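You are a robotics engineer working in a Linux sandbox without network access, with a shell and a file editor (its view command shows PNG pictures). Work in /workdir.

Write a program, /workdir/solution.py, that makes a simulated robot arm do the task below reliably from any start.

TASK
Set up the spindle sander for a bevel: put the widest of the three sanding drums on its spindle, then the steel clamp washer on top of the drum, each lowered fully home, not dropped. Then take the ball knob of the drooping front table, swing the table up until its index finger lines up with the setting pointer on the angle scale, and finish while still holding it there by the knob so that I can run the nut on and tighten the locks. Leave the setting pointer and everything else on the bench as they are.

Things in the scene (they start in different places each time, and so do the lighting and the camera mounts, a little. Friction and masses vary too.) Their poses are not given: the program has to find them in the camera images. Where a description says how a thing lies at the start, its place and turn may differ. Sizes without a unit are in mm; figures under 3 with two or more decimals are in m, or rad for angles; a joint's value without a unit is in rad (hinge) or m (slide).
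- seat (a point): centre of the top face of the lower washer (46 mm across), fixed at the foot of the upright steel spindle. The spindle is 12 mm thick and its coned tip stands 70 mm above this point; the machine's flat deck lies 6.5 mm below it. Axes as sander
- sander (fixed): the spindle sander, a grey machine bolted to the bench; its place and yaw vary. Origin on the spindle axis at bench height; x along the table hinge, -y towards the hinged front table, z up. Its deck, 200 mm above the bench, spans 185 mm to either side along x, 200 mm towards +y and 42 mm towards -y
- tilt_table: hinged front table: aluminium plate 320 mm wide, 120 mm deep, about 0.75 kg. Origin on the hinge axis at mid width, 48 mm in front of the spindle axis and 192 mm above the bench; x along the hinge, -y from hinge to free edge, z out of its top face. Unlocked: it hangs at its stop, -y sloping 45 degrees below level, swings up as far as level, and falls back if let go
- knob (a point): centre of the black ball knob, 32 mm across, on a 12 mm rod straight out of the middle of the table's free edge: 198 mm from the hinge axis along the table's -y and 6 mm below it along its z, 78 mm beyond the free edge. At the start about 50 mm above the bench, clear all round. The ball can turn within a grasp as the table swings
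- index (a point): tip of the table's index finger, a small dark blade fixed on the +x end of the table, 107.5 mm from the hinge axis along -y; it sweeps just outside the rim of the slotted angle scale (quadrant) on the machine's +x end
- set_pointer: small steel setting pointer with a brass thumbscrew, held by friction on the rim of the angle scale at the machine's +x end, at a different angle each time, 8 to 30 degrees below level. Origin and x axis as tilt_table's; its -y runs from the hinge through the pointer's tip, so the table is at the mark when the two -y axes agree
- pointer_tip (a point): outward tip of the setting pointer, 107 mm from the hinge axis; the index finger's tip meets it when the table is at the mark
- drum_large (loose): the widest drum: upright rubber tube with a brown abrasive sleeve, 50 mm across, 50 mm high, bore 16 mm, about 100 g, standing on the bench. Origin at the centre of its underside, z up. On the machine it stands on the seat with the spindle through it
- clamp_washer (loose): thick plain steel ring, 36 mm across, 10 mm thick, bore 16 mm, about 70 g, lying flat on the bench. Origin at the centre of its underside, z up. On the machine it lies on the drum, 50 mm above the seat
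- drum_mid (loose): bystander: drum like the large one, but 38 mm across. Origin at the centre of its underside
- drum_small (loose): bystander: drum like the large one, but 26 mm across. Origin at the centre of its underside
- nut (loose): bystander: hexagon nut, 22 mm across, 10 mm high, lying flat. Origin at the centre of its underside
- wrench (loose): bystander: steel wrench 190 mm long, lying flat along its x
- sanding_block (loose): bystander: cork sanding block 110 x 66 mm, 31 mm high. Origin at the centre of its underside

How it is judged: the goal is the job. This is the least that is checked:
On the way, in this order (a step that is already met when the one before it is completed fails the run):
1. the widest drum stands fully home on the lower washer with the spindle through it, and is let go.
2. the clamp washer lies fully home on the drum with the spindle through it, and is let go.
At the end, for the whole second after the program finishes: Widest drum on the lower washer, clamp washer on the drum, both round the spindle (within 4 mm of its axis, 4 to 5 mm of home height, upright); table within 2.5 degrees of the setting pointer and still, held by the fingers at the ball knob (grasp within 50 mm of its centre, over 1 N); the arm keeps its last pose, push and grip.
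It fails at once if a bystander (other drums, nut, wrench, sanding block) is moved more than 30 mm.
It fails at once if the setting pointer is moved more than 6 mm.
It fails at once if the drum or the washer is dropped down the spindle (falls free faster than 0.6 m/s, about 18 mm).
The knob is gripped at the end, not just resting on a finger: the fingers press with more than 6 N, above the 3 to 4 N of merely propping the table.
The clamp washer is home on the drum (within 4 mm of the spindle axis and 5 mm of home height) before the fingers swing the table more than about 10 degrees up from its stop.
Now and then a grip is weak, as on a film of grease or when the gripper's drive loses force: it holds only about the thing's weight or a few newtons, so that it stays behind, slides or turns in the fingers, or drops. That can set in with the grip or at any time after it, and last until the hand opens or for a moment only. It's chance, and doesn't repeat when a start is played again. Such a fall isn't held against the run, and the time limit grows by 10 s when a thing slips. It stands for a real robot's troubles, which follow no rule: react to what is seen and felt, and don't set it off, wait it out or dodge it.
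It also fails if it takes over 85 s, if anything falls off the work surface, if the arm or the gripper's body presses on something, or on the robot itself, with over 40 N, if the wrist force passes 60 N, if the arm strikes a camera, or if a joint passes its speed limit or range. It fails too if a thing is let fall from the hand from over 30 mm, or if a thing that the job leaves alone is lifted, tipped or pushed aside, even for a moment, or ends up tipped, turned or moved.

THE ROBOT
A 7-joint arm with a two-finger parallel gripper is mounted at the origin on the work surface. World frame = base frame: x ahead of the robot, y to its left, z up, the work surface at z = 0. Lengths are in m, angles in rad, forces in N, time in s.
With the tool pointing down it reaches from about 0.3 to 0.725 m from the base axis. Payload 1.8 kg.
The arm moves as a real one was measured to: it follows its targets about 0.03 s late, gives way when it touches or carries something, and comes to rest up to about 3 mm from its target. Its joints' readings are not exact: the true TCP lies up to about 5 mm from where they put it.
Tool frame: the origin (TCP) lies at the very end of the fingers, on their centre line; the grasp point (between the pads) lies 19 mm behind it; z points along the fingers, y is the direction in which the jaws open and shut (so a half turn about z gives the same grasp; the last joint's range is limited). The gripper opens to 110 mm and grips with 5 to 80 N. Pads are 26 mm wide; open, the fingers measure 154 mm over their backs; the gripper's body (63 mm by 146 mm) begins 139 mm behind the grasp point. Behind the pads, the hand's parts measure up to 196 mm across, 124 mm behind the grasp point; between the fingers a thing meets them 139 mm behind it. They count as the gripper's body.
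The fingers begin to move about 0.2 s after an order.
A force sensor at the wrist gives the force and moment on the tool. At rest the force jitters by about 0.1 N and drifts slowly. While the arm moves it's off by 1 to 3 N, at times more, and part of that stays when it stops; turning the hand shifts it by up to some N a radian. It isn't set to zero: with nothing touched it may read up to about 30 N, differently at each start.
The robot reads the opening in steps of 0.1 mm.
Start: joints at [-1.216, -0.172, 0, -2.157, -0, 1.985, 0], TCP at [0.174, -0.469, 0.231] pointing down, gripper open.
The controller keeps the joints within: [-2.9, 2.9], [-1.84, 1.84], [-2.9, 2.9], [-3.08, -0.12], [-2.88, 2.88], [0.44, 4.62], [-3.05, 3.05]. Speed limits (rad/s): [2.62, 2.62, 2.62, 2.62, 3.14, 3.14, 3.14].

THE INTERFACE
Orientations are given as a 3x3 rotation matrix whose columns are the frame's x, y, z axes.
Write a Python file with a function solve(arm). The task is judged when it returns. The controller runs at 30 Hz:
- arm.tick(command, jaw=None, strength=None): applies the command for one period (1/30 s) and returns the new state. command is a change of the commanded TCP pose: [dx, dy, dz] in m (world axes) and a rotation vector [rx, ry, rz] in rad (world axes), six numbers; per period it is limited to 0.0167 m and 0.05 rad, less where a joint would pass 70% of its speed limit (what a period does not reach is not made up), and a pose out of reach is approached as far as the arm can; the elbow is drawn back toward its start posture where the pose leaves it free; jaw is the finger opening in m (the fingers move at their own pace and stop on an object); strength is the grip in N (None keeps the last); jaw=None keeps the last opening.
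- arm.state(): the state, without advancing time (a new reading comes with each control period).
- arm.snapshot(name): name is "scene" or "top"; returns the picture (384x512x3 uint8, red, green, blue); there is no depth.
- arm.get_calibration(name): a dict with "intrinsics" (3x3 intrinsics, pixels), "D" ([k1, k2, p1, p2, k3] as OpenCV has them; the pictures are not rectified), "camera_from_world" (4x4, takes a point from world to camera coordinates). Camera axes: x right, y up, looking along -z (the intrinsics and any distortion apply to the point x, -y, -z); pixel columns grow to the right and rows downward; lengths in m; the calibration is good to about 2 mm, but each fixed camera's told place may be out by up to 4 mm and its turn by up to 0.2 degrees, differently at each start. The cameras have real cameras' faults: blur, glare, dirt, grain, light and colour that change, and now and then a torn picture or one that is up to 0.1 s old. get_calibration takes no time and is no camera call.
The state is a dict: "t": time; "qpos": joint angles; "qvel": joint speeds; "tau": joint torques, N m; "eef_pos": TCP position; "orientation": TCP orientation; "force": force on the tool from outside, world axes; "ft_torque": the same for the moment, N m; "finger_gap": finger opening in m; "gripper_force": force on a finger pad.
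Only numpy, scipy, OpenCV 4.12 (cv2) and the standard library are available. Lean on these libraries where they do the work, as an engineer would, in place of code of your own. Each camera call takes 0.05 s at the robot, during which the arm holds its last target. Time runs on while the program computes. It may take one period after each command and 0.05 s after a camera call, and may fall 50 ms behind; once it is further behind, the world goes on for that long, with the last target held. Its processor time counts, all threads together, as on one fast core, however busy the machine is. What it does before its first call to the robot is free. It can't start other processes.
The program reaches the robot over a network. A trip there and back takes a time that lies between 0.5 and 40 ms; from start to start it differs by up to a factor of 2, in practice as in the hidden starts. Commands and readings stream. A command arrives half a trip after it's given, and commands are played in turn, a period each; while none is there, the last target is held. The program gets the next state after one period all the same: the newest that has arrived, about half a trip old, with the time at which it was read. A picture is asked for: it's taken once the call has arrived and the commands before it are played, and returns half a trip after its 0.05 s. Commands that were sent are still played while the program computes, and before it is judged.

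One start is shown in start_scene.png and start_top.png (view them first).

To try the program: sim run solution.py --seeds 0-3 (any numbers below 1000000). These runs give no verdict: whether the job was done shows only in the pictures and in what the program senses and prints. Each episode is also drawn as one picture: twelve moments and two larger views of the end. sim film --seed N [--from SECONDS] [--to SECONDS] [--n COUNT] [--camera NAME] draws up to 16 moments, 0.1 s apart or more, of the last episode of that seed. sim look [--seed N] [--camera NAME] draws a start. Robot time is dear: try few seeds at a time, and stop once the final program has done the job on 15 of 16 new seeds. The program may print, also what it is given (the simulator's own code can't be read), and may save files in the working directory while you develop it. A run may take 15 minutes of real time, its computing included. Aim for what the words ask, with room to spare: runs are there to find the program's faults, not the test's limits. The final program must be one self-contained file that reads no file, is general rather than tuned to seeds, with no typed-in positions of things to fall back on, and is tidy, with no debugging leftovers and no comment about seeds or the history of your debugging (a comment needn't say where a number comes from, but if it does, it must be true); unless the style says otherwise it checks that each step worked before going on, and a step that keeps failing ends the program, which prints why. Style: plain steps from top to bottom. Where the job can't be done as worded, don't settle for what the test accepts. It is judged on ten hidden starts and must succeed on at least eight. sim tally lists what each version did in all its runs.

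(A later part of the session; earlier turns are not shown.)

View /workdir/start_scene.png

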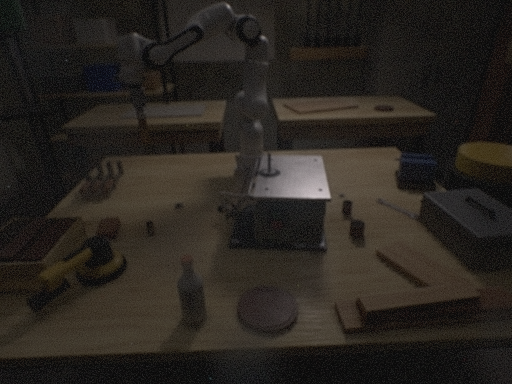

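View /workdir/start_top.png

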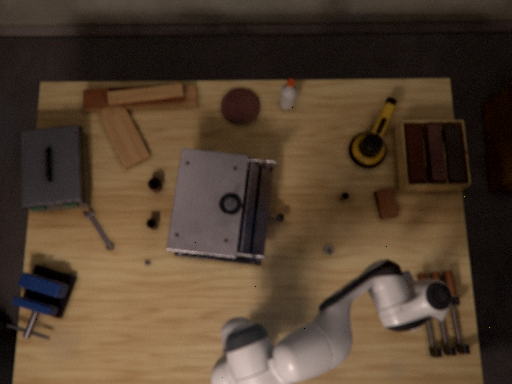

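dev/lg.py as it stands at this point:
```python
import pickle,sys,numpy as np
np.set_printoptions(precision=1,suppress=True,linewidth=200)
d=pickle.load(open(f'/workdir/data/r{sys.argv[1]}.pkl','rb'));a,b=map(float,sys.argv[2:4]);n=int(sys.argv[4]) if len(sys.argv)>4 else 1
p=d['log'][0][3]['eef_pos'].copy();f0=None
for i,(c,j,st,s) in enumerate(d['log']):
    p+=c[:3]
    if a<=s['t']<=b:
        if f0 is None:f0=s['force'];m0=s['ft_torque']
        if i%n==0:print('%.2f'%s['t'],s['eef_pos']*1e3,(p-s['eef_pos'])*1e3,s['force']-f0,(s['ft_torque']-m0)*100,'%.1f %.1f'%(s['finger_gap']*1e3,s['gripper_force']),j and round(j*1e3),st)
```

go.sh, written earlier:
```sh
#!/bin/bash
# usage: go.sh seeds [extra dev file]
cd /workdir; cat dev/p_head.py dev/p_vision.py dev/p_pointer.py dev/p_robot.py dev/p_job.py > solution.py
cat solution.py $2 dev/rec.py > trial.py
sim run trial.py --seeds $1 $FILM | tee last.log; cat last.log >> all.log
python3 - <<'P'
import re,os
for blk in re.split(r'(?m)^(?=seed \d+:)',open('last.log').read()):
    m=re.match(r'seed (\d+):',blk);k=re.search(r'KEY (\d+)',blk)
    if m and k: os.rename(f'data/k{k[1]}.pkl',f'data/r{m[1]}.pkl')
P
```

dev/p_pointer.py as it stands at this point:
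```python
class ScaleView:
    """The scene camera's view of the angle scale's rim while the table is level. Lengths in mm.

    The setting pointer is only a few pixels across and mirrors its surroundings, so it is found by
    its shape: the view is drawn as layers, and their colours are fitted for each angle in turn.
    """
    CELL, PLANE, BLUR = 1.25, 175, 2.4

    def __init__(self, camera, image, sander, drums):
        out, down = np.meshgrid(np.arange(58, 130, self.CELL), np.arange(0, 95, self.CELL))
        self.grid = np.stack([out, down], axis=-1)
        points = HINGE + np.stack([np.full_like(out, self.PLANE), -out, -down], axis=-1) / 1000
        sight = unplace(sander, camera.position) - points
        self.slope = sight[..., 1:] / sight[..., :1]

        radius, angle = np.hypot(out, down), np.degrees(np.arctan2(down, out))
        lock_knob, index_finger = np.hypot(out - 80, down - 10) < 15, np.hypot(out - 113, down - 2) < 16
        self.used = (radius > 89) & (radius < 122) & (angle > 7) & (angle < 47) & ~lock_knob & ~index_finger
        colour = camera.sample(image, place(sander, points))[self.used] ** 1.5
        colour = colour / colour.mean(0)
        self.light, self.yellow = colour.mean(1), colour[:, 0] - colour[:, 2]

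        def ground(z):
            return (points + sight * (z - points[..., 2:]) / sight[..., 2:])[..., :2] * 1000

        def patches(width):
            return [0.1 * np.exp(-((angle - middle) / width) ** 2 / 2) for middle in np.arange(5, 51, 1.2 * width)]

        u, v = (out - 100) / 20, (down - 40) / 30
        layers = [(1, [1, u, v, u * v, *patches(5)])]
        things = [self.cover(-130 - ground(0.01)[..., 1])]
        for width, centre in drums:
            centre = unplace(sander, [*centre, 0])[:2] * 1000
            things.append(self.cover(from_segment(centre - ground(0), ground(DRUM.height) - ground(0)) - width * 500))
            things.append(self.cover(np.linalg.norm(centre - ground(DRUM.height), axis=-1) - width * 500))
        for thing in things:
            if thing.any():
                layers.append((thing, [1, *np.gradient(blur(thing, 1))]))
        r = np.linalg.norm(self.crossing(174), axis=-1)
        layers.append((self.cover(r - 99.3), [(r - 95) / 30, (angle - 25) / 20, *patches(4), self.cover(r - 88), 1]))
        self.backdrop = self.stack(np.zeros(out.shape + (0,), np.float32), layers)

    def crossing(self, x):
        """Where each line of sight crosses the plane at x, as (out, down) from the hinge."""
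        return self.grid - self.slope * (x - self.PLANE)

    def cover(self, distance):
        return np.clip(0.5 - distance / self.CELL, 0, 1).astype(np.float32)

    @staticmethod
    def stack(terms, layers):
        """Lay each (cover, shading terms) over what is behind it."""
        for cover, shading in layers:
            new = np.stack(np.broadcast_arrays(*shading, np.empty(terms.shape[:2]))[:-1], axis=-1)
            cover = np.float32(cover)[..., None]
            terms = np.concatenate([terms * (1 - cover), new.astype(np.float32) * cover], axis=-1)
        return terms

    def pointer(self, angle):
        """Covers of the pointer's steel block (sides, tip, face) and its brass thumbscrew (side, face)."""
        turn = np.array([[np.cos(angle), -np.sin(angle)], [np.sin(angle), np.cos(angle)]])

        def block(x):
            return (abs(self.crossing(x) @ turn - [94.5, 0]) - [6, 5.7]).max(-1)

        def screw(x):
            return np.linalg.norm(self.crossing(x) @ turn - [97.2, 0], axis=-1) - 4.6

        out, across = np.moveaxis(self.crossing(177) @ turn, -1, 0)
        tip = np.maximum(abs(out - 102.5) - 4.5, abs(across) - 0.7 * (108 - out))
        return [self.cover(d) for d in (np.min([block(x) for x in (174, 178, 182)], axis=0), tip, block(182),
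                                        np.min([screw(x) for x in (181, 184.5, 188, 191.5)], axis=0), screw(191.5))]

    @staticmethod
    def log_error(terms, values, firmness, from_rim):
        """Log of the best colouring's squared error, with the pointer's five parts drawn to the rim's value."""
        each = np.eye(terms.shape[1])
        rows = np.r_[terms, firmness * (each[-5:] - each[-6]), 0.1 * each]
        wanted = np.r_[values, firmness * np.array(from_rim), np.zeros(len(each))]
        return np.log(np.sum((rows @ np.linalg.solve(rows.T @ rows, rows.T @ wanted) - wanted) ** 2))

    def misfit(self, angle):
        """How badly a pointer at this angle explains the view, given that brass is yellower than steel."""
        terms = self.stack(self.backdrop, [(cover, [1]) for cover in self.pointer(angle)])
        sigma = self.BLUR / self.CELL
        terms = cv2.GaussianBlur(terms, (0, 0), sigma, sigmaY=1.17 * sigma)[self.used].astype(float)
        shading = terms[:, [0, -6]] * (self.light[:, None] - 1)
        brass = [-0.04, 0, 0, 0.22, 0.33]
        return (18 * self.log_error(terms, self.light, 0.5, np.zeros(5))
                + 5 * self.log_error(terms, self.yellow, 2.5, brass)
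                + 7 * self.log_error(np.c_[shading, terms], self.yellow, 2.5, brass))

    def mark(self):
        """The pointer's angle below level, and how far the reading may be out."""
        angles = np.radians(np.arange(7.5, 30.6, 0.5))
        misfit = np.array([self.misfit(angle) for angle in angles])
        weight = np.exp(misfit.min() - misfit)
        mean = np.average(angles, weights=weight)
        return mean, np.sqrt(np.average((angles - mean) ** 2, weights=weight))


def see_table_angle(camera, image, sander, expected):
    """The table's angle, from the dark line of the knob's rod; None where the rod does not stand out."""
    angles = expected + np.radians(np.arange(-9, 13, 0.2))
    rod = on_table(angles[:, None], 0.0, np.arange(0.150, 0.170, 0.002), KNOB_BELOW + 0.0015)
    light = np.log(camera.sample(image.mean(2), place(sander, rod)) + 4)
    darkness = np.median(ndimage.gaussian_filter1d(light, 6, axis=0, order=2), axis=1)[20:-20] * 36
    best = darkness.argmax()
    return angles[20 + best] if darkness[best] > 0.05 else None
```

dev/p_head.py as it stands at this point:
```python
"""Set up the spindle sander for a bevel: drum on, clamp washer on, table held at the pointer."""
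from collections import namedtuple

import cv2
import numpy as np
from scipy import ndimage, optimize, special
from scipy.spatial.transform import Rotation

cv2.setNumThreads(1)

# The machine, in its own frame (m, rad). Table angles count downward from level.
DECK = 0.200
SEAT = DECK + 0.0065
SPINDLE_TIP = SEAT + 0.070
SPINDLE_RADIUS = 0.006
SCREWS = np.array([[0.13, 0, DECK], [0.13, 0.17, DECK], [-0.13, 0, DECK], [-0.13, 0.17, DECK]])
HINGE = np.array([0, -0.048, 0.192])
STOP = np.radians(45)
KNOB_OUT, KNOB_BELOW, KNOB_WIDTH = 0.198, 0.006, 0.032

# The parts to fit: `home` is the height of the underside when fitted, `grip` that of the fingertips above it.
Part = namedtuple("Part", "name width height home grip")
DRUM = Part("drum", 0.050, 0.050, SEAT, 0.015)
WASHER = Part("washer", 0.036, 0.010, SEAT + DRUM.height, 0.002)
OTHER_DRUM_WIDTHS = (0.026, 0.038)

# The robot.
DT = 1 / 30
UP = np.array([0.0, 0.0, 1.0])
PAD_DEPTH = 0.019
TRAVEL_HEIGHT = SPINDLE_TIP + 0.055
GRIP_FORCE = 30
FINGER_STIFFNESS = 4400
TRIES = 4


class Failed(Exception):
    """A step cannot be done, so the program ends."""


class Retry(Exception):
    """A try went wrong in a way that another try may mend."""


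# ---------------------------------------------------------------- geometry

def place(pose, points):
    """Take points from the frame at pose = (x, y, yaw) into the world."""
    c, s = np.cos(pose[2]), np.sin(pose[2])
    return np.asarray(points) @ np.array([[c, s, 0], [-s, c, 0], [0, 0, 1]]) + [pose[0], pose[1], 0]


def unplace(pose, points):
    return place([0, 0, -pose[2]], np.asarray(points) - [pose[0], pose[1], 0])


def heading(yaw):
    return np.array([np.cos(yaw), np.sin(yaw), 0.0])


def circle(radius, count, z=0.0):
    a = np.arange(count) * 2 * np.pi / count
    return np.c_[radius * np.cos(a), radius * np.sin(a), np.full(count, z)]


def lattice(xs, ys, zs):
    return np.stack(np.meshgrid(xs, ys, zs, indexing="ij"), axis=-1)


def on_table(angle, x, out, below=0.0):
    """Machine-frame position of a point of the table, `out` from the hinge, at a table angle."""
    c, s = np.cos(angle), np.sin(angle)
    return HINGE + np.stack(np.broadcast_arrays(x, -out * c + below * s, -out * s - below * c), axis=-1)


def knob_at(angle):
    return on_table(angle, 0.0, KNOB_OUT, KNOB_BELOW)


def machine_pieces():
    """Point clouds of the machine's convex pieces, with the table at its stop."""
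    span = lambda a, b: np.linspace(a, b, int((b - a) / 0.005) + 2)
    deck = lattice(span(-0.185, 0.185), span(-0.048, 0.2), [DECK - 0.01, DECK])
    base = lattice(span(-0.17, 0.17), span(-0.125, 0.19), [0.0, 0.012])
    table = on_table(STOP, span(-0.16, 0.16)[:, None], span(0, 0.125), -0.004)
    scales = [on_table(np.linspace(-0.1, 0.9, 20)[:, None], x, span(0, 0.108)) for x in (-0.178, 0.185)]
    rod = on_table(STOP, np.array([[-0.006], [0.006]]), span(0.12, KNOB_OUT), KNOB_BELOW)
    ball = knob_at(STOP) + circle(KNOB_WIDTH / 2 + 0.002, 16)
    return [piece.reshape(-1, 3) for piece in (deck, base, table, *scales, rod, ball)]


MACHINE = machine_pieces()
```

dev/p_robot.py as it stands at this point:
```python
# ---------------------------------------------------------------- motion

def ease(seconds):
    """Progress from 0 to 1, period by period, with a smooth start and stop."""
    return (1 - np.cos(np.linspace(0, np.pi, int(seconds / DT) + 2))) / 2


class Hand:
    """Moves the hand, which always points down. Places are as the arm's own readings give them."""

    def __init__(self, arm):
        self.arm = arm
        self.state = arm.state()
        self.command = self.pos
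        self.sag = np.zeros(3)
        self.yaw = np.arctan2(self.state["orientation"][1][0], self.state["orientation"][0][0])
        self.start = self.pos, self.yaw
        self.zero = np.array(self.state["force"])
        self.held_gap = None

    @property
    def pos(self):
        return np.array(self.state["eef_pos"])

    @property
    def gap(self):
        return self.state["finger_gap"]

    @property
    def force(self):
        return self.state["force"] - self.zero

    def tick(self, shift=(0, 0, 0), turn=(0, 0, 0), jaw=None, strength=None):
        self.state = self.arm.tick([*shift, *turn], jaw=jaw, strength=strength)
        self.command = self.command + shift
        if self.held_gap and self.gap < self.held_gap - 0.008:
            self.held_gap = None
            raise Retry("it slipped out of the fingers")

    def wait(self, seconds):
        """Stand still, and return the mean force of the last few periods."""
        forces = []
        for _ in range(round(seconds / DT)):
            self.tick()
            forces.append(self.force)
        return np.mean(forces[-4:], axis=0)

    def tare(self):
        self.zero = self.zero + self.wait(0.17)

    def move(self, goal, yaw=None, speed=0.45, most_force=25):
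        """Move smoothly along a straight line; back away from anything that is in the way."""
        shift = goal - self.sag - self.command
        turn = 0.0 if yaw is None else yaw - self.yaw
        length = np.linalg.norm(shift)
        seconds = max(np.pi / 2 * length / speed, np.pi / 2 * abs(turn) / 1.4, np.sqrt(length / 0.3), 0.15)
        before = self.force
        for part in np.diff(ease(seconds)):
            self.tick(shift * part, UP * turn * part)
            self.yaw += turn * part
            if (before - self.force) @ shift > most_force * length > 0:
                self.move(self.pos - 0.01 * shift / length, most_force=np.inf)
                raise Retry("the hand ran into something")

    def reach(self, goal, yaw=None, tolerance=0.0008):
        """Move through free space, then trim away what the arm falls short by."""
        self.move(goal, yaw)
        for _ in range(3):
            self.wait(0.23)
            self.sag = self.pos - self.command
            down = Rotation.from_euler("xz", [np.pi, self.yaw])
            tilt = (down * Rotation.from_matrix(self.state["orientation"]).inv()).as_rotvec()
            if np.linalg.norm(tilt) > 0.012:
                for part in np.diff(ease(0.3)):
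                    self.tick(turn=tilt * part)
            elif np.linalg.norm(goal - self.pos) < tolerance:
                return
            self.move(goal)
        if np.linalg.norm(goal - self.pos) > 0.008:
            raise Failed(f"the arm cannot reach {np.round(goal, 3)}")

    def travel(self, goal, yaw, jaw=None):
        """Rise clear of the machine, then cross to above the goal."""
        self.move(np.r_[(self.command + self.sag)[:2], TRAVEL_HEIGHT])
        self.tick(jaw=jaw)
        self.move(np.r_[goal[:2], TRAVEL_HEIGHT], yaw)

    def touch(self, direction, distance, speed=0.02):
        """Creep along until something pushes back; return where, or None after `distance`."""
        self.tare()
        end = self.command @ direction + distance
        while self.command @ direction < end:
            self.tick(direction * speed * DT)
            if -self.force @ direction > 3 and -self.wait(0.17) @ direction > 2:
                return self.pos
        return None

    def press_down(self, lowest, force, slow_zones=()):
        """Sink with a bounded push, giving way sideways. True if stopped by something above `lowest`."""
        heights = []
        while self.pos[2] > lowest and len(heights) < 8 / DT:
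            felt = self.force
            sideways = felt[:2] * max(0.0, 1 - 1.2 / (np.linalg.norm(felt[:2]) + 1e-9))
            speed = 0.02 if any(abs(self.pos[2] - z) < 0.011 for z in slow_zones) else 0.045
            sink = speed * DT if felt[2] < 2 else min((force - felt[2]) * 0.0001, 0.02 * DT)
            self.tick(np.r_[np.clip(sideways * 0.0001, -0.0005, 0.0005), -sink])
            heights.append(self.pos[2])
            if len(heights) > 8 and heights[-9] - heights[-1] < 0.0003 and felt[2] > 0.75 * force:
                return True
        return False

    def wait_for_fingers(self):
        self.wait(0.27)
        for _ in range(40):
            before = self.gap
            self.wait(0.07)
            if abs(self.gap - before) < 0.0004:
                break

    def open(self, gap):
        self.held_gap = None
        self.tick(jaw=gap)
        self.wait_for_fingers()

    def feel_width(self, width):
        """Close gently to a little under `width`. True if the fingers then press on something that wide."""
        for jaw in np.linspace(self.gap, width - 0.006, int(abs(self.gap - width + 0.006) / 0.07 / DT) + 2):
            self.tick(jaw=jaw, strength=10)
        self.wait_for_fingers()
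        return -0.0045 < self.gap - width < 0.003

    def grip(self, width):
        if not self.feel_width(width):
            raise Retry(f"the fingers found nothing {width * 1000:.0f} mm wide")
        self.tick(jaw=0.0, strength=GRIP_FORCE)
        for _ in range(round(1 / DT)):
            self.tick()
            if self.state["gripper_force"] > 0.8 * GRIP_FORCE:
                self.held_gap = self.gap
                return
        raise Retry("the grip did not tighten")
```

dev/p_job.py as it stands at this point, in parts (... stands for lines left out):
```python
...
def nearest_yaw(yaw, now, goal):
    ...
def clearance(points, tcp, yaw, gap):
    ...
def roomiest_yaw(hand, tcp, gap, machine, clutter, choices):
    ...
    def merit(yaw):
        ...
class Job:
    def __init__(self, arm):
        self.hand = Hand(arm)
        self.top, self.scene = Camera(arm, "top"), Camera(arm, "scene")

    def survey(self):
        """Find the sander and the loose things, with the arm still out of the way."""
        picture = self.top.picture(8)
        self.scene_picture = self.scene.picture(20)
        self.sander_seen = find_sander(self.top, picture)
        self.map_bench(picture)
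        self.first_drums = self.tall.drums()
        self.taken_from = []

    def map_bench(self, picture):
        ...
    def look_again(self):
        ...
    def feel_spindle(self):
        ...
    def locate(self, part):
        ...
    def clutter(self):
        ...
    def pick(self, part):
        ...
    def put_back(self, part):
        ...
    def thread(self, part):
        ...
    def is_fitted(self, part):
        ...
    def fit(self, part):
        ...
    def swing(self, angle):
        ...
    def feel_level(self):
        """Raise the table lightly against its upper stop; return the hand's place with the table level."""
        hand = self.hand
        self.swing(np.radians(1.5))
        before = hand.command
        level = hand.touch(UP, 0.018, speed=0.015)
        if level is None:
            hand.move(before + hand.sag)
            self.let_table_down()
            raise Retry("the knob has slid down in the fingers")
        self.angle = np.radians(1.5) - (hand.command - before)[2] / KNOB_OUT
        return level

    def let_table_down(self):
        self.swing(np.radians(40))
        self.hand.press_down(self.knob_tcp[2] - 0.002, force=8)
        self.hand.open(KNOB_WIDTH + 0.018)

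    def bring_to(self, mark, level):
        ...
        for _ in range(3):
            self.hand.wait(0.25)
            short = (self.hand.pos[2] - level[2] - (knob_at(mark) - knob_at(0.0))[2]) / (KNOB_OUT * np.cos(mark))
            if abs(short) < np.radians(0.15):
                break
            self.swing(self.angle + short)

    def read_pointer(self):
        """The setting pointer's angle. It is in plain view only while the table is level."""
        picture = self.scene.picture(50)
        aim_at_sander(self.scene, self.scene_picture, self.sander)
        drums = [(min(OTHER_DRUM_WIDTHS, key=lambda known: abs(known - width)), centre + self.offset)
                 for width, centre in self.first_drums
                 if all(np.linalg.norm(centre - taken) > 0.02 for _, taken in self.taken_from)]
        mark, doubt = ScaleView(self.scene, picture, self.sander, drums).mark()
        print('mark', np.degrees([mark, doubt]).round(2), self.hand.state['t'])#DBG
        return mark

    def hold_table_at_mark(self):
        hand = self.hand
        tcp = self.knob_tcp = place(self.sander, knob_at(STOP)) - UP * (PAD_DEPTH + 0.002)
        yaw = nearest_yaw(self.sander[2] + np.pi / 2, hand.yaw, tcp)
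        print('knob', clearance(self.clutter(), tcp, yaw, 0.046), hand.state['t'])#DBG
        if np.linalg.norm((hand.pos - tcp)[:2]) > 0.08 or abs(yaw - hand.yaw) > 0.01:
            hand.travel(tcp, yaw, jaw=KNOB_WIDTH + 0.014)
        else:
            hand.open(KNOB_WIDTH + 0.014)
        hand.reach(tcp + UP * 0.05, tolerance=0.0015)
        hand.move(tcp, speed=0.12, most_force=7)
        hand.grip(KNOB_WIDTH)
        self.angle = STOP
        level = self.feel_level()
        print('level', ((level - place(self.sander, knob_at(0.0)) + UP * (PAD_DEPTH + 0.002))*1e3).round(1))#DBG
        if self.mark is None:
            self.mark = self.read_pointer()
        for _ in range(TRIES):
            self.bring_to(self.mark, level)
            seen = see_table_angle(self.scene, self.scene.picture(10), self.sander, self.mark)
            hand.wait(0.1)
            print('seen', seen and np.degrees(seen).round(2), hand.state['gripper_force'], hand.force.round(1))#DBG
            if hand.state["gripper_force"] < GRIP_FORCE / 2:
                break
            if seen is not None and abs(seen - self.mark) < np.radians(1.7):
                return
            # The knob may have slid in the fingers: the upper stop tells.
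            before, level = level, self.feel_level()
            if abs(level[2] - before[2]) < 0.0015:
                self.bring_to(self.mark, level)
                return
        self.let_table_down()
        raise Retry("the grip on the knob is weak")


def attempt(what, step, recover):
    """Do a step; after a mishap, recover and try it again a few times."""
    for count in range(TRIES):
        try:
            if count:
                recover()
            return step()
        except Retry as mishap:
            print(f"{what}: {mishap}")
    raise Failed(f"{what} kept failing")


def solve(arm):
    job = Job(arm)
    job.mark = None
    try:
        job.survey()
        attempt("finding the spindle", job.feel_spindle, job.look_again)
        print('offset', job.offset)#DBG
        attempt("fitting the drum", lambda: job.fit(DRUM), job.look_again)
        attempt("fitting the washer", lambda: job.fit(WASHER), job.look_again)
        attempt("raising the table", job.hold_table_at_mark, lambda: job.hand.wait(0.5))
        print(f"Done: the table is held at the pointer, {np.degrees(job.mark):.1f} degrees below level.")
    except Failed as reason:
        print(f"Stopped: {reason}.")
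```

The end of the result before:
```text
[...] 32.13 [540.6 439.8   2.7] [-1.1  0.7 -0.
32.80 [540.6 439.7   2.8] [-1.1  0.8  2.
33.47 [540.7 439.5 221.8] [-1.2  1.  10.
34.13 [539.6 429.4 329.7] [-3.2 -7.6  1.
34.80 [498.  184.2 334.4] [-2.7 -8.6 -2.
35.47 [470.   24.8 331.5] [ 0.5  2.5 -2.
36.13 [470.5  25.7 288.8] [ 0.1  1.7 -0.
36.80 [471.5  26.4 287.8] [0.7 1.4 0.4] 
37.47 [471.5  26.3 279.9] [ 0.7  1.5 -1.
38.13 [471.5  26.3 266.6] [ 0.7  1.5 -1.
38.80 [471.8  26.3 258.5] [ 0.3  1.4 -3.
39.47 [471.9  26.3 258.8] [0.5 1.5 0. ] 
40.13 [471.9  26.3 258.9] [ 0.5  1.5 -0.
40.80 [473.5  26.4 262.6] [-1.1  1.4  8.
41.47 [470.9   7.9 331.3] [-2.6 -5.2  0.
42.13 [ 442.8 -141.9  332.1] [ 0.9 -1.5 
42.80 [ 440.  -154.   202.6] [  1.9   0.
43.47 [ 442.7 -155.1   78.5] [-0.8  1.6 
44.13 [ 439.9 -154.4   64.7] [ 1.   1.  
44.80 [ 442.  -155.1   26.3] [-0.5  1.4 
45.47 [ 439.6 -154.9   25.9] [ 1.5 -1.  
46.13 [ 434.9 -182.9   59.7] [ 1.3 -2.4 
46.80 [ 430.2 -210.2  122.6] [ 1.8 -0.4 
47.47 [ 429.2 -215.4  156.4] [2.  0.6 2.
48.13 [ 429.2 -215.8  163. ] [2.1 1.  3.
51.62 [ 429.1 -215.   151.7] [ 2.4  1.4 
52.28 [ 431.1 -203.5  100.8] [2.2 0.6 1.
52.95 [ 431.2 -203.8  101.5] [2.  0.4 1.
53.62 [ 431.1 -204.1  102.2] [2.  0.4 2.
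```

```bash
cd /workdir/dev; cat > edit1.py <<'E'
import re
def sub(f,a,b):
    s=open(f).read(); assert s.count(a)==1,(f,a,s.count(a)); open(f,'w').write(s.replace(a,b))
sub('p_pointer.py','''        angles = np.radians(np.arange(7.5, 30.6, 0.5))
        misfit = np.array([self.misfit(angle) for angle in angles])
        weight = np.exp(misfit.min() - misfit)
        mean = np.average(angles, weights=weight)
        return mean, np.sqrt(np.average((angles - mean) ** 2, weights=weight))
''','''        angles = np.linspace(*POINTER_RANGE, 45)
        misfit = np.array([self.misfit(angle) for angle in angles])
        weight = np.exp(misfit.min() - misfit)
        likeliest = angles[ndimage.gaussian_filter1d(weight, 2, mode="constant").argmax()]
        mark = np.average(angles, weights=weight * (abs(angles - likeliest) < np.radians(3.2)))
        return mark, np.sqrt(np.average((angles - mark) ** 2, weights=weight))
''')
sub('p_head.py','''STOP = np.radians(45)
''','''STOP = np.radians(45)
POINTER_RANGE = np.radians([8, 30])
''')
sub('p_head.py','''TRIES = 4
''','''TRIES = 4
TIME_LIMIT = 85
''')
sub('p_robot.py','''        if not self.feel_width(width):
            raise Retry(f"the fingers found nothing {width * 1000:.0f} mm wide")
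        self.tick(jaw=0.0, strength=GRIP_FORCE)
        for _ in range(round(1 / DT)):
            self.tick()
            if self.state["gripper_force"] > 0.8 * GRIP_FORCE:
                self.held_gap = self.gap
                return
        raise Retry("the grip did not tighten")
''','''        """Take hold of a thing; if the grip does not tighten, open and take hold afresh."""
        for _ in range(2):
            if not self.feel_width(width):
                raise Retry(f"the fingers found nothing {width * 1000:.0f} mm wide")
            self.tick(jaw=0.0, strength=GRIP_FORCE)
            for _ in range(round(0.8 / DT)):
                self.tick()
                if self.grips_firmly:
                    self.held_gap = self.gap
                    return
            print("The grip did not tighten.")
            self.open(width + 0.014)
        raise Retry("the grip stays weak")
''')
sub('p_robot.py','''    def tick(self, shift''','''    @property
    def grips_firmly(self):
        return self.state["gripper_force"] > 0.7 * GRIP_FORCE

    def tick(self, shift''')
s=open('p_job.py').read()
a=s.index('    def read_pointer(self):');b=s.index('def attempt(')
s=s[:a]+'''    def read_pointer(self):
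        """The setting pointer's angle and its doubt. A grainy view is averaged for longer, as time allows."""
        aim_at_sander(self.scene, self.scene_picture, self.sander)
        drums = [(min(OTHER_DRUM_WIDTHS, key=lambda known: abs(known - width)), centre + self.offset)
                 for width, centre in self.first_drums
                 if all(np.linalg.norm(centre - taken) > 0.02 for _, taken in self.taken_from)]
        pictures = []
        while True:
            pictures.append(self.scene.picture(50))
            mark, doubt = ScaleView(self.scene, np.mean(pictures, axis=0), self.sander, drums).mark()
            self.hand.wait(0.1)
            print('mark', np.degrees([mark, doubt]).round(2), self.hand.state['t'])#DBG
            if doubt < np.radians(0.7) or len(pictures) == 4 or self.hand.state["t"] > TIME_LIMIT - 16:
                return mark, doubt

    def take_knob(self):
        hand = self.hand
        tcp = place(self.sander, knob_at(STOP)) - UP * KNOB_GRIP
        yaw = nearest_yaw(self.sander[2] + np.pi / 2, hand.yaw, tcp)
        print('knob', clearance(self.clutter(), tcp, yaw, 0.046), hand.state['t'])#DBG
        if np.linalg.norm((hand.pos - tcp)[:2]) > 0.08 or abs(yaw - hand.yaw) > 0.01:
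            hand.travel(tcp, yaw, jaw=KNOB_WIDTH + 0.014)
        else:
            hand.open(KNOB_WIDTH + 0.014)
        hand.reach(tcp + UP * 0.05, tolerance=0.0015)
        hand.move(tcp, speed=0.12, most_force=7)
        hand.grip(KNOB_WIDTH)
        self.angle = STOP

    def check_knob(self, level=None):
        """Make sure of the grip on the knob; given `level`, also that the knob has not slid since it was felt."""
        slid = level is not None and abs(self.feel_level()[2] - level[2]) > 0.0015
        self.hand.wait(0.1)
        if slid or not self.hand.grips_firmly:
            self.let_table_down()
            raise Retry("the grip on the knob is weak")

    def hold_table_at_mark(self):
        """Swing the table up to level, where the pointer is in plain view, and then down to the pointer."""
        self.take_knob()
        level = self.feel_level()
        print('level', ((level - place(self.sander, knob_at(0.0)) + UP * KNOB_GRIP)*1e3).round(1))#DBG
        if self.mark is None:
            reading = self.read_pointer()
            self.check_knob(level)
            self.mark, self.doubt = reading
        self.bring_to(self.mark, level)
        seen = see_table_angle(self.scene, self.scene.picture(10), self.sander, self.mark)
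        print('seen', seen and np.degrees(seen).round(2), self.hand.state['gripper_force'], self.hand.force.round(1))#DBG
        if seen is None or abs(seen - self.mark) > np.radians(1.5):
            self.check_knob(level)
            self.bring_to(self.mark, level)
        self.check_knob()


'''+s[b:]
open('p_job.py','w').write(s)
sub('p_job.py','self.hand.press_down(self.knob_tcp[2] - 0.002, force=8)','self.hand.press_down(knob_at(STOP)[2] - KNOB_GRIP - 0.002, force=8)')
sub('p_job.py','''        level = hand.touch(UP, 0.018, speed=0.015)
''','''        level = hand.touch(UP, 0.018, speed=0.015)
        print('touch level', level is not None and (level*1e3).round(1), hand.state['t'])#DBG
''')
sub('p_job.py','''    job.mark = None
''','')
sub('p_job.py','''        self.top, self.scene = Camera(arm, "top"), Camera(arm, "scene")
''','''        self.top, self.scene = Camera(arm, "top"), Camera(arm, "scene")
        self.taken_from = []
        self.mark = self.doubt = None
''')
sub('p_job.py','''        self.first_drums = self.tall.drums()
        self.taken_from = []
''','''        self.first_drums = self.tall.drums()
''')
sub('p_job.py','''        print(f"Done: the table is held at the pointer, {np.degrees(job.mark):.1f} degrees below level.")
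''','''        print(f"Done: the table is held at the pointer, which was read as {np.degrees(job.mark):.1f} "
              f"+/- {np.degrees(job.doubt):.1f} degrees below level.")
''')
sub('p_head.py','PAD_DEPTH = 0.019\n','KNOB_GRIP = 0.021  # how far the fingertips reach below the centre of the knob\n')
E
python3 edit1.py; grep -n PAD_DEPTH p_*.py | grep -v p_try
cat > f_drop.py <<'E'

# dev: let a carried part fall at a set distance from the spindle, once per listed part
FAULT={'washer':0.17}
_tick=Hand.tick;_thread=Job.thread
def thread(self,part):
    h=self.hand
    if part.name in FAULT: h.fault=(self.sander[:2],FAULT.pop(part.name))
    return _thread(self,part)
def tick(self,shift=(0,0,0),turn=(0,0,0),jaw=None,strength=None):
    f=getattr(self,'fault',None)
    if f and np.linalg.norm(self.pos[:2]-f[0])<f[1]+0.08:
        self.fault=None;self.n=6;jaw=self.gap+0.008;print('FAULT',self.state['t'])
    elif getattr(self,'n',0):
        self.n-=1
        if not self.n: jaw=0.0
    return _tick(self,shift,turn,jaw,strength)
Hand.tick=tick;Job.thread=thread
E
./go.sh 21 | grep -v -e KEY -e printed -e drawn; cp ../data/r25.pkl ../data/keep25.pkl; ./go.sh 25 dev/f_drop.py | grep -v -e KEY -e printed
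```

```text
seed 21: ran (66.13 s, 1.49 s of it while the program computed)
  peaks (forces smoothed over 0.04 s; joint_speed as a share of its limit): {'wrist_N': 8.41, 'joint_speed': 0.61}
    offset [-0.00328415 -0.00906782]
    pick drum [ 0.57883553 -0.34054974  0.015     ] 1.2566370614359172 0.03855900220787635 0.016810204401365603 9.7333
    press True [-0.6  0.3 -0.4] [-1.3  0.5  6. ] 21.8167
    pick washer [0.51016805 0.49000474 0.002     ] 1.2566370614359172 0.31405452764826813 0.02495566782076762 23.6833
    press True [-0.1 -0.  -0.7] [-1.3  0.2  5.9] 38.2917
    knob -0.004182781091878491 40.1583
    touch level [ 440.8 -344.6  165.3] 48.125
    level [-1.4 -0.2  0.3]
    mark [28.32  5.8 ] 50.9333
    mark [28.77  3.74] 53.7833
    mark [28.65  5.  ] 56.6417
    mark [28.79  3.15] 59.7167
    touch level [ 440.8 -344.6  165.3] 61.05
    seen 29.59 30.04687422187999 [-0.4 -0.2  3.6]
    Done: the table is held at the pointer, which was read as 28.8 +/- 3.1 degrees below level.
1 run
seed 25: ran (76.64 s, 1.09 s of it while the program computed)
  peaks (forces smoothed over 0.04 s; joint_speed as a share of its limit): {'wrist_N': 8.45, 'joint_speed': 0.66}
    offset [ 0.00717585 -0.00315822]
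    pick drum [ 0.45252383 -0.44618561  0.015     ] 0.6283185307179586 0.16337941841536172 0.026000587566921356 10.6333
    press True [1.7 1.  1. ] [-0.7  0.8  5.9] 23.8917
    pick washer [0.54069944 0.43951421 0.002     ] -0.5585053606381853 0.1075257129726702 0.025343442540039403 25.7583
    fitting the washer: it slipped out of the fingers
    FAULT 35.7833
    pick washer [0.52523548 0.40995115 0.002     ] -0.48869219055841207 0.08628932759514028 0.025093879972665434 38.3167
    press True [-0.  -0.  -0.7] [-1.4  0.   5.8] 53.5333
    knob 0.1053929798912969 55.4
    touch level [ 429.1 -215.8  164.9] 63.5333
    level [-1.9  0.5 -0.1]
    mark [18.14  0.41] 66.4417
    touch level [ 429.1 -215.8  164.9] 67.775
    seen None 30.05531206727028 [-0.6 -0.8  2.1]
    touch level [ 429.2 -215.7  164.9] 72.675
    Done: the table is held at the pointer, which was read as 18.1 +/- 0.4 degrees below level.
seed 25 drawn, picture: /workdir/pics/film_58_25.png
1 run
```

```bash
cd /workdir/dev; python3 lg.py 25 32 35.2 2; cat t25.py dv.py
```

View /workdir/pics/film_58_25.png

```text
32.02 [540.6 439.6   1.6] [-0.9  0.9  0.3] [0. 0. 0.] [0. 0. 0.] 53.9 0.0 54 10
32.08 [540.8 439.8   2.2] [-1.1  0.7 -0.3] [-0.4  0.1  0.1] [0.3 0.5 0.3] 53.9 0.0 50 10
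32.15 [540.8 439.7   2.2] [-1.1  0.7 -0.3] [-0.1 -0.2 -0.1] [-0.7  1.8  0.8] 53.9 0.0 45 10
32.22 [540.8 439.7   2.1] [-1.   0.8 -0.3] [-0.3  0.  -0.2] [-0.6  1.4  0.3] 53.9 0.0 41 10
32.28 [540.8 439.6   2.1] [-1.   0.8 -0.2] [-0.3  0.1 -0.2] [-1.3  3.5  0.8] 51.2 0.0 37 10
32.35 [540.7 439.7   2.1] [-1.   0.8 -0.2] [-0.1 -0.1 -0.2] [-0.1  1.7  1.4] 47.3 0.0 32 10
32.42 [540.8 439.6   2.1] [-1.   0.8 -0.2] [-0.1  0.1 -0.3] [ 7.  -3.   0.6] 42.9 0.2 None None
32.48 [540.7 439.7   2.1] [-1.   0.7 -0.2] [-0.   0.3 -0.1] [ 7.8 -1.  -0.1] 38.7 0.1 None None
32.55 [540.7 439.7   2.1] [-1.   0.7 -0.2] [-0.5 -0.1 -0. ] [-5.5  5.4  0.1] 34.4 1.6 None None
32.62 [540.7 439.7   2.1] [-0.9  0.8 -0.2] [-0.4  0.   0.1] [-2.5  6.   0.6] 31.9 10.0 None None
32.68 [540.7 439.7   2.1] [-0.9  0.7 -0.2] [-0.2  0.   0.2] [-0.6  6.2  0. ] 31.9 10.0 None None
32.75 [540.7 439.7   2.1] [-1.   0.7 -0.2] [-0.4 -0.   0.4] [-1.2  7.2  1.4] 31.0 15.1 0.0 30
32.82 [540.7 439.7   2.1] [-0.9  0.8 -0.2] [-0.3  0.   0.5] [-1.5  6.3  0.4] 30.6 18.0 None None
32.88 [540.7 439.7   2. ] [-0.9  0.7 -0.2] [-0.3  0.   0.6] [-0.2  5.8  1.3] 30.5 18.6 None None
32.95 [540.7 439.7   2.1] [-0.9  0.7 -0.2] [-0.3  0.1  0.7] [-0.1  4.4  1.3] 29.0 30.1 None None
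33.02 [540.8 439.7   2.3] [-1.   0.7  2.2] [-0.2  0.  -1.7] [-0.1  3.7  0.5] 28.9 30.0 None None
33.08 [541.  439.8   4.5] [-1.3  0.7  7.9] [ 0.6  0.  -2.4] [1.  2.4 0.6] 28.9 30.0 None None
33.15 [541.5 440.   12.5] [-1.8  0.4 12.7] [ 0.1 -0.6 -5.4] [1.8 1.1 0.4] 28.9 30.0 None None
33.22 [542.1 440.4  28.5] [-2.4  0.1 14.1] [-0.7  0.6 -4.4] [ 3.5 -0.7  0.8] 31.6 9.1 None None
33.28 [542.4 440.6  51.2] [-2.7 -0.2 12.8] [-0.1  0.2 -4.9] [ 5.3 -3.4  1.3] 26.5 30.2 None None
33.35 [542.1 440.5  76.7] [-2.3 -0.1 -0.7] [ 0.8 -0.1  3.8] [-3.1  1.2  0.9] 8.0 0.0 32 None
33.42 [540.3 439.5  92.2] [ -0.5   0.9 -16.3] [-0.4  0.5  7.7] [-2.1  2.3  1. ] 2.0 0.0 None None
33.48 [538.6 438.3  89.9] [  1.2   2.2 -14. ] [ 0.2 -0.2  3.7] [-6.4  7.3  0.2] 0.4 0.0 None None
33.55 [538.  437.7  78.3] [ 1.8  2.7 -2.3] [-0.6  0.1 -1.1] [-6.   9.9  0.6] 5.2 0.0 None None
33.62 [539.5 438.8  69.5] [0.2 1.7 6.4] [-0.2  0.1 -3.4] [ 3.3 -1.2  0.4] 23.5 0.0 None None
33.68 [540.8 439.6  68.9] [-1.1  0.9  7. ] [-0.7 -0.5 -2.3] [-6.7  7.   0.3] 30.0 0.0 None None
33.75 [541.6 440.2  73.7] [-1.9  0.3  2.2] [-0.4  0.7  0.8] [ 4.  -5.2  0.5] 31.6 0.0 None None
33.82 [541.1 439.9  78.1] [-1.3  0.6 -2.2] [-0.3  0.2  1.3] [-1.7  2.   0.4] 31.9 0.0 None None
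33.88 [540.4 439.4  79.4] [-0.6  1.1 -0.3] [-0.6 -0.1 -0. ] [-1.4  5.6  1.3] 32.0 0.0 None None
33.95 [540.6 439.5  80.9] [-0.9  1.   7.7] [-0.1  0.1 -3. ] [-1.   5.6  1.3] 32.0 0.0 None None
34.02 [541.7 440.1  89. ] [-2.   0.3 14.8] [ 1.4 -1.1 -4.3] [4.2 0.4 0.6] 32.0 0.0 None None
34.08 [542.8 440.7 107.3] [-3.1 -0.3 16.8] [ 0.4  1.8 -5.3] [ 7.3 -5.5  0.1] 32.0 0.0 None None
34.15 [542.8 440.8 134.1] [-3.1 -0.3 14.2] [ 0.7  1.3 -2.4] [ 7.3 -4.9  0.9] 32.0 0.0 None None
34.22 [541.8 440.2 164.8] [-2.1  0.3 10.6] [ 0.5  0.3 -0.6] [3.1 0.2 0.6] 32.0 0.0 None None
34.28 [540.7 439.4 195.2] [-1.   1.   8.6] [2.2 0.3 1.4] [-0.1  3.6  0.7] 32.0 0.0 None None
34.35 [540.2 439.  223.8] [-0.5  1.4  8.5] [-0.3 -0.9  1.3] [-0.6  4.2  0.1] 32.0 0.0 None None
34.42 [540.2 438.9 250.6] [-0.4  1.5  8.7] [-0.5 -0.2 -1.3] [ 3.  -0.5  1.1] 32.0 0.0 None None
34.48 [540.  438.7 276. ] [-0.2  1.7  7.5] [ 0.4  0.3 -1.8] [ 1.9 -0.1  1.1] 32.0 0.0 None None
34.55 [539.6 438.4 299.1] [0.1 2.1 4.7] [0.2 0.4 1.5] [0.9 2.  0.9] 32.0 0.0 None None
34.62 [539.2 438.2 317.6] [0.5 2.3 1.5] [0.  0.1 1.5] [-2.3  3.7  0.6] 32.0 0.0 None None
34.68 [539.1 438.1 329.8] [ 0.6  2.3 -1.3] [-0.5  0.1  3.3] [-3.8  4.7  1. ] 32.0 0.0 None None
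34.75 [539.5 438.4 335.1] [ 0.3  2.1 -3.4] [-0.4 -0.2  2.7] [-3.2  4.3  0. ] 32.0 0.0 None None
34.82 [540.1 438.9 334.4] [-0.5  1.3 -2.7] [0.2 0.5 1.4] [ 10.1 -10.8   0.6] 32.0 0.0 None None
34.88 [540.  438.5 331.4] [-1.   0.   0.3] [-0.1  0.2 -0.2] [5.6 2.8 0.7] 32.0 0.0 None None
34.95 [539.9 437.  329.8] [-2.3 -1.8  1.9] [-0.2  0.8 -1.4] [13.8 -4.4  0.9] 32.0 0.0 None None
35.02 [539.  433.3 330.4] [-3.5 -3.2  1.3] [ 0.4  0.3 -1. ] [13.6 -7.4  0.3] 32.0 0.0 None None
35.08 [536.2 427.1 332.3] [-3.4 -3.7 -0.6] [-0.1  0.7  0.7] [11.7 -0.5  1.1] 32.0 0.0 None None
35.15 [532.5 418.9 334.1] [-2.9 -3.8 -2.4] [-0.2  1.1 -1.1] [ 8.7  3.2 -0. ] 32.0 0.0 None None
from dv import *
L=pickle.load(open('L.pkl','rb'));out=[];f=lambda a:a.astype(np.float32)
for k in map(int,sys.argv[1:]):
    d=L[k];sc=Camera(A(d),'scene');aim_at_sander(sc,f(d['start']),d['q'])
    cal=pickle.loads(pickle.dumps(d['cal']));K=cal['scene']['intrinsics'];K[:2]*=600/512*.98;K[:2,2]=[299.5,224.5];cal['scene']['D']*=0
    fc=Camera(A(dict(cal=cal)),'scene');aim_at_sander(fc,f(d['film']),d['q']);h=.00022
    for c,key in ((sc,'start'),(sc,'level'),(fc,'film'),(sc,'end'),(sc,'chroma')):
        R=rect(c,f(d['level' if key=='chroma' else key]),d['q'],h=h,y=(-.13,-.06),z=(-.005,.075))
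        if key=='chroma':R=np.repeat((100+6*blur(R[...,0]-R[...,2]-.33*R.mean(2),4))[...,None],3,2)
        e=unplace(d['q'],sc.position)-[.175,-.14,.16]
        for a in range(10,31,5):
            th=np.radians(a);y=.0972*np.cos(th)+.0165*e[1]/e[0];z=.0972*np.sin(th)+.0165*e[2]/e[0];cv2.circle(R,(int((.13-y)/h),int((z+.005)/h)),2,(0,255,0),-1)
        out.append(R)
save('A',mont(out,5))
from vis import *
import pickle,time,sys
from base import save,mont
np.set_printoptions(precision=3,suppress=True,linewidth=200)
class A:
    def __init__(s,d):s.d=d
    def get_calibration(s,n):return s.d['cal'][n]
def run(k):
    d=pickle.load(open(f'/workdir/data/r{k}.pkl','rb'));top,scene=Camera(A(d),'top'),Camera(A(d),'scene')
    P={n:[(p[3]/np.float32(p[2])).astype(np.float32) for p in d['pics'] if p[0]==n] for n in ('top','scene')}
    seen=find_sander(top,P['top'][0]); q=fit_sander(scene,P['scene'][0],seen,[1,1,0,.5,.2],21,.005)
    return d,top,scene,P,seen,q
def rect(scene,im,q,x=.175,h=.0004,y=(-.17,-.03),z=(-.03,.11)):
    G=place(q,HINGE+lattice([x],np.arange(*y,h),-np.arange(*z,h))[0].transpose(1,0,2))
    R=scene.sample(im,G); return R/R.mean((0,1))*[140,120,100]
```

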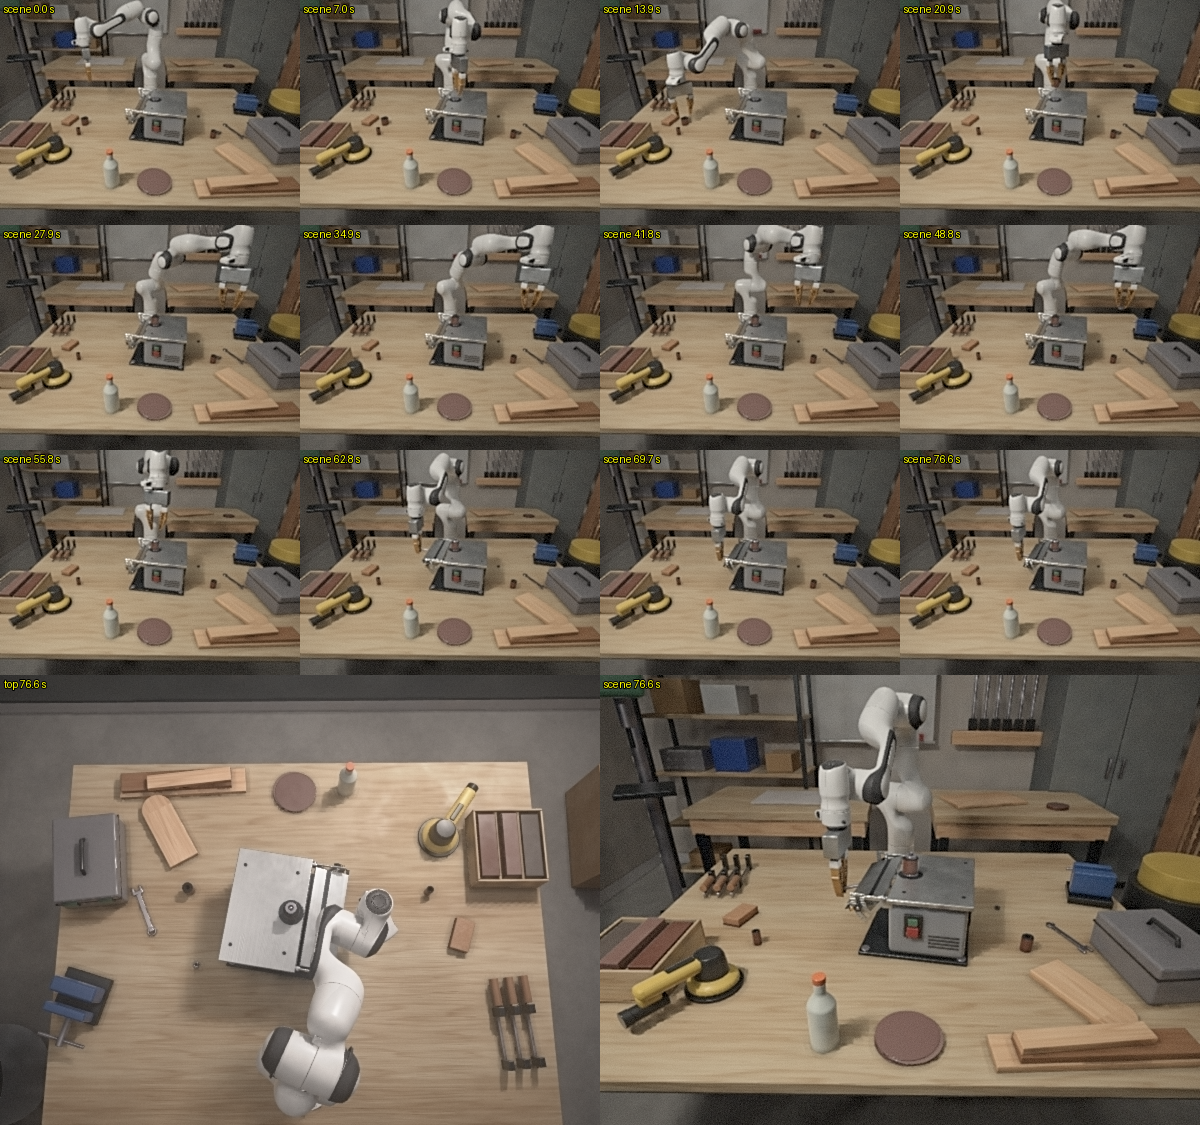

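```bash
cd /workdir/dev; cat > gaps.py <<'E'
import pickle,sys,numpy as np
for k in sys.argv[1:]:
    d=pickle.load(open(f'/workdir/data/{k}.pkl','rb'));L=d['log']
    for i,(c,j,st,s) in enumerate(L):
        if j==0.0 and st:
            seg=[]
            for x in L[i+1:]:
                if x[1]:break
                seg.append(x[3])
            g=np.array([x['finger_gap'] for x in seg])*1e3;f=np.array([x['gripper_force'] for x in seg])
            print(k,'t %.1f z %.1f'%(s['t'],s['eef_pos'][2]*1e3),'before %.1f'%(L[i-2][3]['finger_gap']*1e3),'gap',g[[3,6,9,15,30,60,120][:sum(np.array([3,6,9,15,30,60,120])<len(g))]].round(1),'F',f[:10].round(0),'fmin %.1f'%f[8:].min(initial=99))
E
python3 gaps.py r3 r7 r12 r17 r20 r21 r22 r23 r24 keep25 r25 r26 r27
```

```text
r3 t 15.0 z 14.4 before 48.6 gap [47.7 47.7 47.7 47.7 47.7 47.7 47.7] F [30. 30. 30. 30. 30. 30. 30. 30. 30. 30.] fmin 30.0
r3 t 31.3 z 2.0 before 31.9 gap [30.4 28.7 28.7 28.6 28.6 28.6 28.6] F [16. 17. 18. 18. 18. 30. 30. 30. 30. 30.] fmin 30.0
r3 t 44.8 z 26.5 before 28.1 gap [26.5 26.  26.  26.  26.  26.  26. ] F [21. 22. 23. 23. 23. 30. 30. 30. 30. 30.] fmin 30.0
r7 t 15.7 z 14.6 before 48.7 gap [48.6 48.6 48.6 46.7 46.7 46.7 46.7] F [9. 9. 9. 9. 9. 9. 9. 9. 9. 9.] fmin 9.0
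r7 t 31.0 z 1.3 before 32.0 gap [30.4 29.3 29.3 29.3 29.3 29.3 29.3] F [19. 20. 20. 21. 21. 30. 30. 30. 30. 30.] fmin 30.0
r7 t 41.9 z 25.3 before 28.1 gap [26.5 26.  26.  26.  26.  26.  26. ] F [21. 22. 23. 23. 23. 30. 30. 30. 30. 30.] fmin 30.0
r12 t 16.5 z 14.7 before 48.7 gap [47.8 47.8 47.8 47.8 47.8 47.8 47.8] F [30. 30. 30. 30. 30. 30. 30. 30. 30. 30.] fmin 30.0
r12 t 36.8 z 2.6 before 32.9 gap [31.6 31.6 31.6 31.6 31.6 31.6 31.6] F [30. 30. 30. 30. 30. 30. 30. 30. 30. 30.] fmin 30.0
r12 t 49.2 z 26.0 before 29.0 gap [28. 28. 28. 28. 28. 28. 28.] F [30. 30. 30. 30. 30. 30. 30. 30. 30. 30.] fmin 30.0
r17 t 19.2 z 15.1 before 48.0 gap [46.8 46.8 46.8 46.8 46.8 46.8 46.8] F [30. 30. 30. 30. 30. 30. 30. 30. 30. 30.] fmin 30.0
r17 t 35.1 z 2.1 before 33.6 gap [32. 32. 32. 32. 32. 32. 32.] F [30. 30. 30. 30. 30. 30. 30. 30. 30. 30.] fmin 30.0
r17 t 47.7 z 26.1 before 29.0 gap [28. 28. 28. 28. 28. 28. 28.] F [30. 30. 30. 30. 30. 30. 30. 30. 30. 30.] fmin 30.0
r20 t 16.4 z 15.0 before 48.7 gap [47.8 47.8 47.8 47.8 47.8 47.8 47.8] F [30. 30. 30. 30. 30. 30. 30. 30. 30. 30.] fmin 30.0
r20 t 32.6 z 1.9 before 33.3 gap [31.9 31.9 31.9 31.9 31.9 31.9 31.9] F [30. 30. 30. 30. 30. 30. 30. 30. 30. 30.] fmin 30.0
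r20 t 45.1 z 26.1 before 29.0 gap [28. 28. 28. 28. 28. 28. 28.] F [30. 30. 30. 30. 30. 30. 30. 30. 30. 30.] fmin 30.0
r21 t 15.1 z 15.1 before 48.3 gap [47.6 47.6 47.6 47.6 47.6 47.6 47.6] F [30. 30. 30. 30. 30. 30. 30. 30. 30. 30.] fmin 30.0
r21 t 31.3 z 2.1 before 31.9 gap [30.4 28.7 28.6 28.6 28.6 28.6 28.6] F [16. 17. 18. 18. 18. 30. 30. 30. 30. 30.] fmin 30.0
r21 t 44.8 z 26.3 before 28.1 gap [26.5 26.  26.  26.  26.  26.  26. ] F [21. 22. 23. 23. 23. 30. 30. 30. 30. 30.] fmin 30.0
r22 t 16.0 z 14.6 before 48.3 gap [47.6 47.6 47.6 47.6 47.6 47.6 47.6] F [30. 30. 30. 30. 30. 30. 30. 30. 30. 30.] fmin 30.0
r22 t 31.9 z 1.6 before 32.0 gap [30.4 29.1 29.1 29.1 29.1 29.1 29.1] F [18. 19. 19. 20. 20. 30. 30. 30. 30. 30.] fmin 30.0
r22 t 45.2 z 26.3 before 28.1 gap [26.5 26.  26.  26.  26.  26.  26. ] F [21. 22. 23. 23. 23. 30. 30. 30. 30. 30.] fmin 30.0
r23 t 16.1 z 15.1 before 48.0 gap [47.1 47.1 47.1 47.1 47.1 47.1 47.1] F [30. 30. 30. 30. 30. 30. 30. 30. 30. 30.] fmin 30.0
r23 t 32.5 z 1.1 before 33.2 gap [31.2 24.8] F [30. 30. 30. 15.  8.  7.  0.  0.] fmin 99.0
r23 t 44.7 z -0.1 before 32.2 gap [30.6 29.7 29.7 29.7 29.7 29.7 29.7] F [21. 22. 22. 23. 23. 30. 30. 30. 30. 30.] fmin 30.0
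r23 t 55.7 z 25.4 before 28.1 gap [26.5 26.  26.  26.  26.  26.  26. ] F [21. 22. 23. 23. 23. 30. 30. 30. 30. 30.] fmin 30.0
r24 t 20.3 z 14.7 before 48.0 gap [47.3 47.3 47.3 47.3 47.3 47.3 47.3] F [30. 30. 30. 30. 30. 30. 30. 30. 30. 30.] fmin 30.0
r24 t 36.2 z 1.6 before 32.6 gap [31.8 31.8 31.8 31.8 31.8 31.8 31.8] F [30. 30. 30. 30. 30. 30. 30. 30. 30. 30.] fmin 30.0
r24 t 48.4 z 26.2 before 29.0 gap [28. 28. 28. 28. 28. 28. 28.] F [30. 30. 30. 30. 30. 30. 30. 30. 30. 30.] fmin 30.0
keep25 t 16.3 z 15.1 before 48.4 gap [47.7 47.7 47.7 47.7 47.7 47.7 47.7] F [30. 30. 30. 30. 30. 30. 30. 30. 30. 30.] fmin 30.0
keep25 t 32.7 z 2.6 before 32.5 gap [31.6 31.6 31.6 31.6 31.6 31.6 31.6] F [30. 30. 30. 30. 30. 30. 30. 30. 30. 30.] fmin 30.0
keep25 t 45.2 z 25.7 before 29.0 gap [28. 28. 28. 28. 28. 28. 28.] F [30. 30. 30. 30. 30. 30. 30. 30. 30. 30.] fmin 30.0
r25 t 16.4 z 15.1 before 48.4 gap [47.7 46.5 46.5 46.7 46.7 46.7 46.7] F [30. 30. 30. 30. 22. 30. 30. 30. 30. 30.] fmin 30.0
r25 t 32.8 z 2.1 before 31.9 gap [30.4 28.9 28.9 26.5] F [17. 18. 18. 19. 19. 30. 30. 30. 30. 30.] fmin 0.5
r25 t 47.3 z 1.9 before 31.9 gap [30.4 28.9 28.9 28.9 28.9 28.9 28.9] F [17. 18. 18. 19. 19. 30. 30. 30. 30. 30.] fmin 30.0
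r25 t 60.3 z 25.9 before 28.1 gap [26.5 26.  26.  26.  26.  26.  26. ] F [21. 22. 23. 23. 23. 30. 30. 30. 30. 30.] fmin 30.1
r26 t 15.8 z 15.1 before 48.1 gap [47.3 47.3 47.3 47.3 47.3 47.3 47.3] F [30. 30. 30. 30. 30. 30. 30. 30. 30. 30.] fmin 30.0
r26 t 32.1 z 1.6 before 33.5 gap [32. 32. 32. 32. 32. 32. 32.] F [30. 30. 30. 30. 30. 30. 30. 30. 30. 30.] fmin 30.0
r26 t 44.2 z 26.1 before 29.0 gap [28. 28. 28. 28. 28. 28. 28.] F [30. 30. 30. 30. 30. 30. 30. 30. 30. 30.] fmin 30.0
r27 t 16.2 z 14.7 before 48.7 gap [47.8 47.8 47.8 47.8 47.8 47.8 47.8] F [30. 30. 30. 30. 30. 30. 30. 30. 30. 30.] fmin 30.0
r27 t 31.3 z 1.7 before 32.5 gap [31.8 31.8 31.8 31.8 31.8 31.8 31.8] F [30. 30. 30. 30. 30. 30. 30. 30. 30. 30.] fmin 30.0
r27 t 43.5 z 26.1 before 29.0 gap [28. 28. 28. 28. 28. 28. 28.] F [30. 30. 30. 30. 30. 30. 30. 30. 30. 30.] fmin 30.0
```

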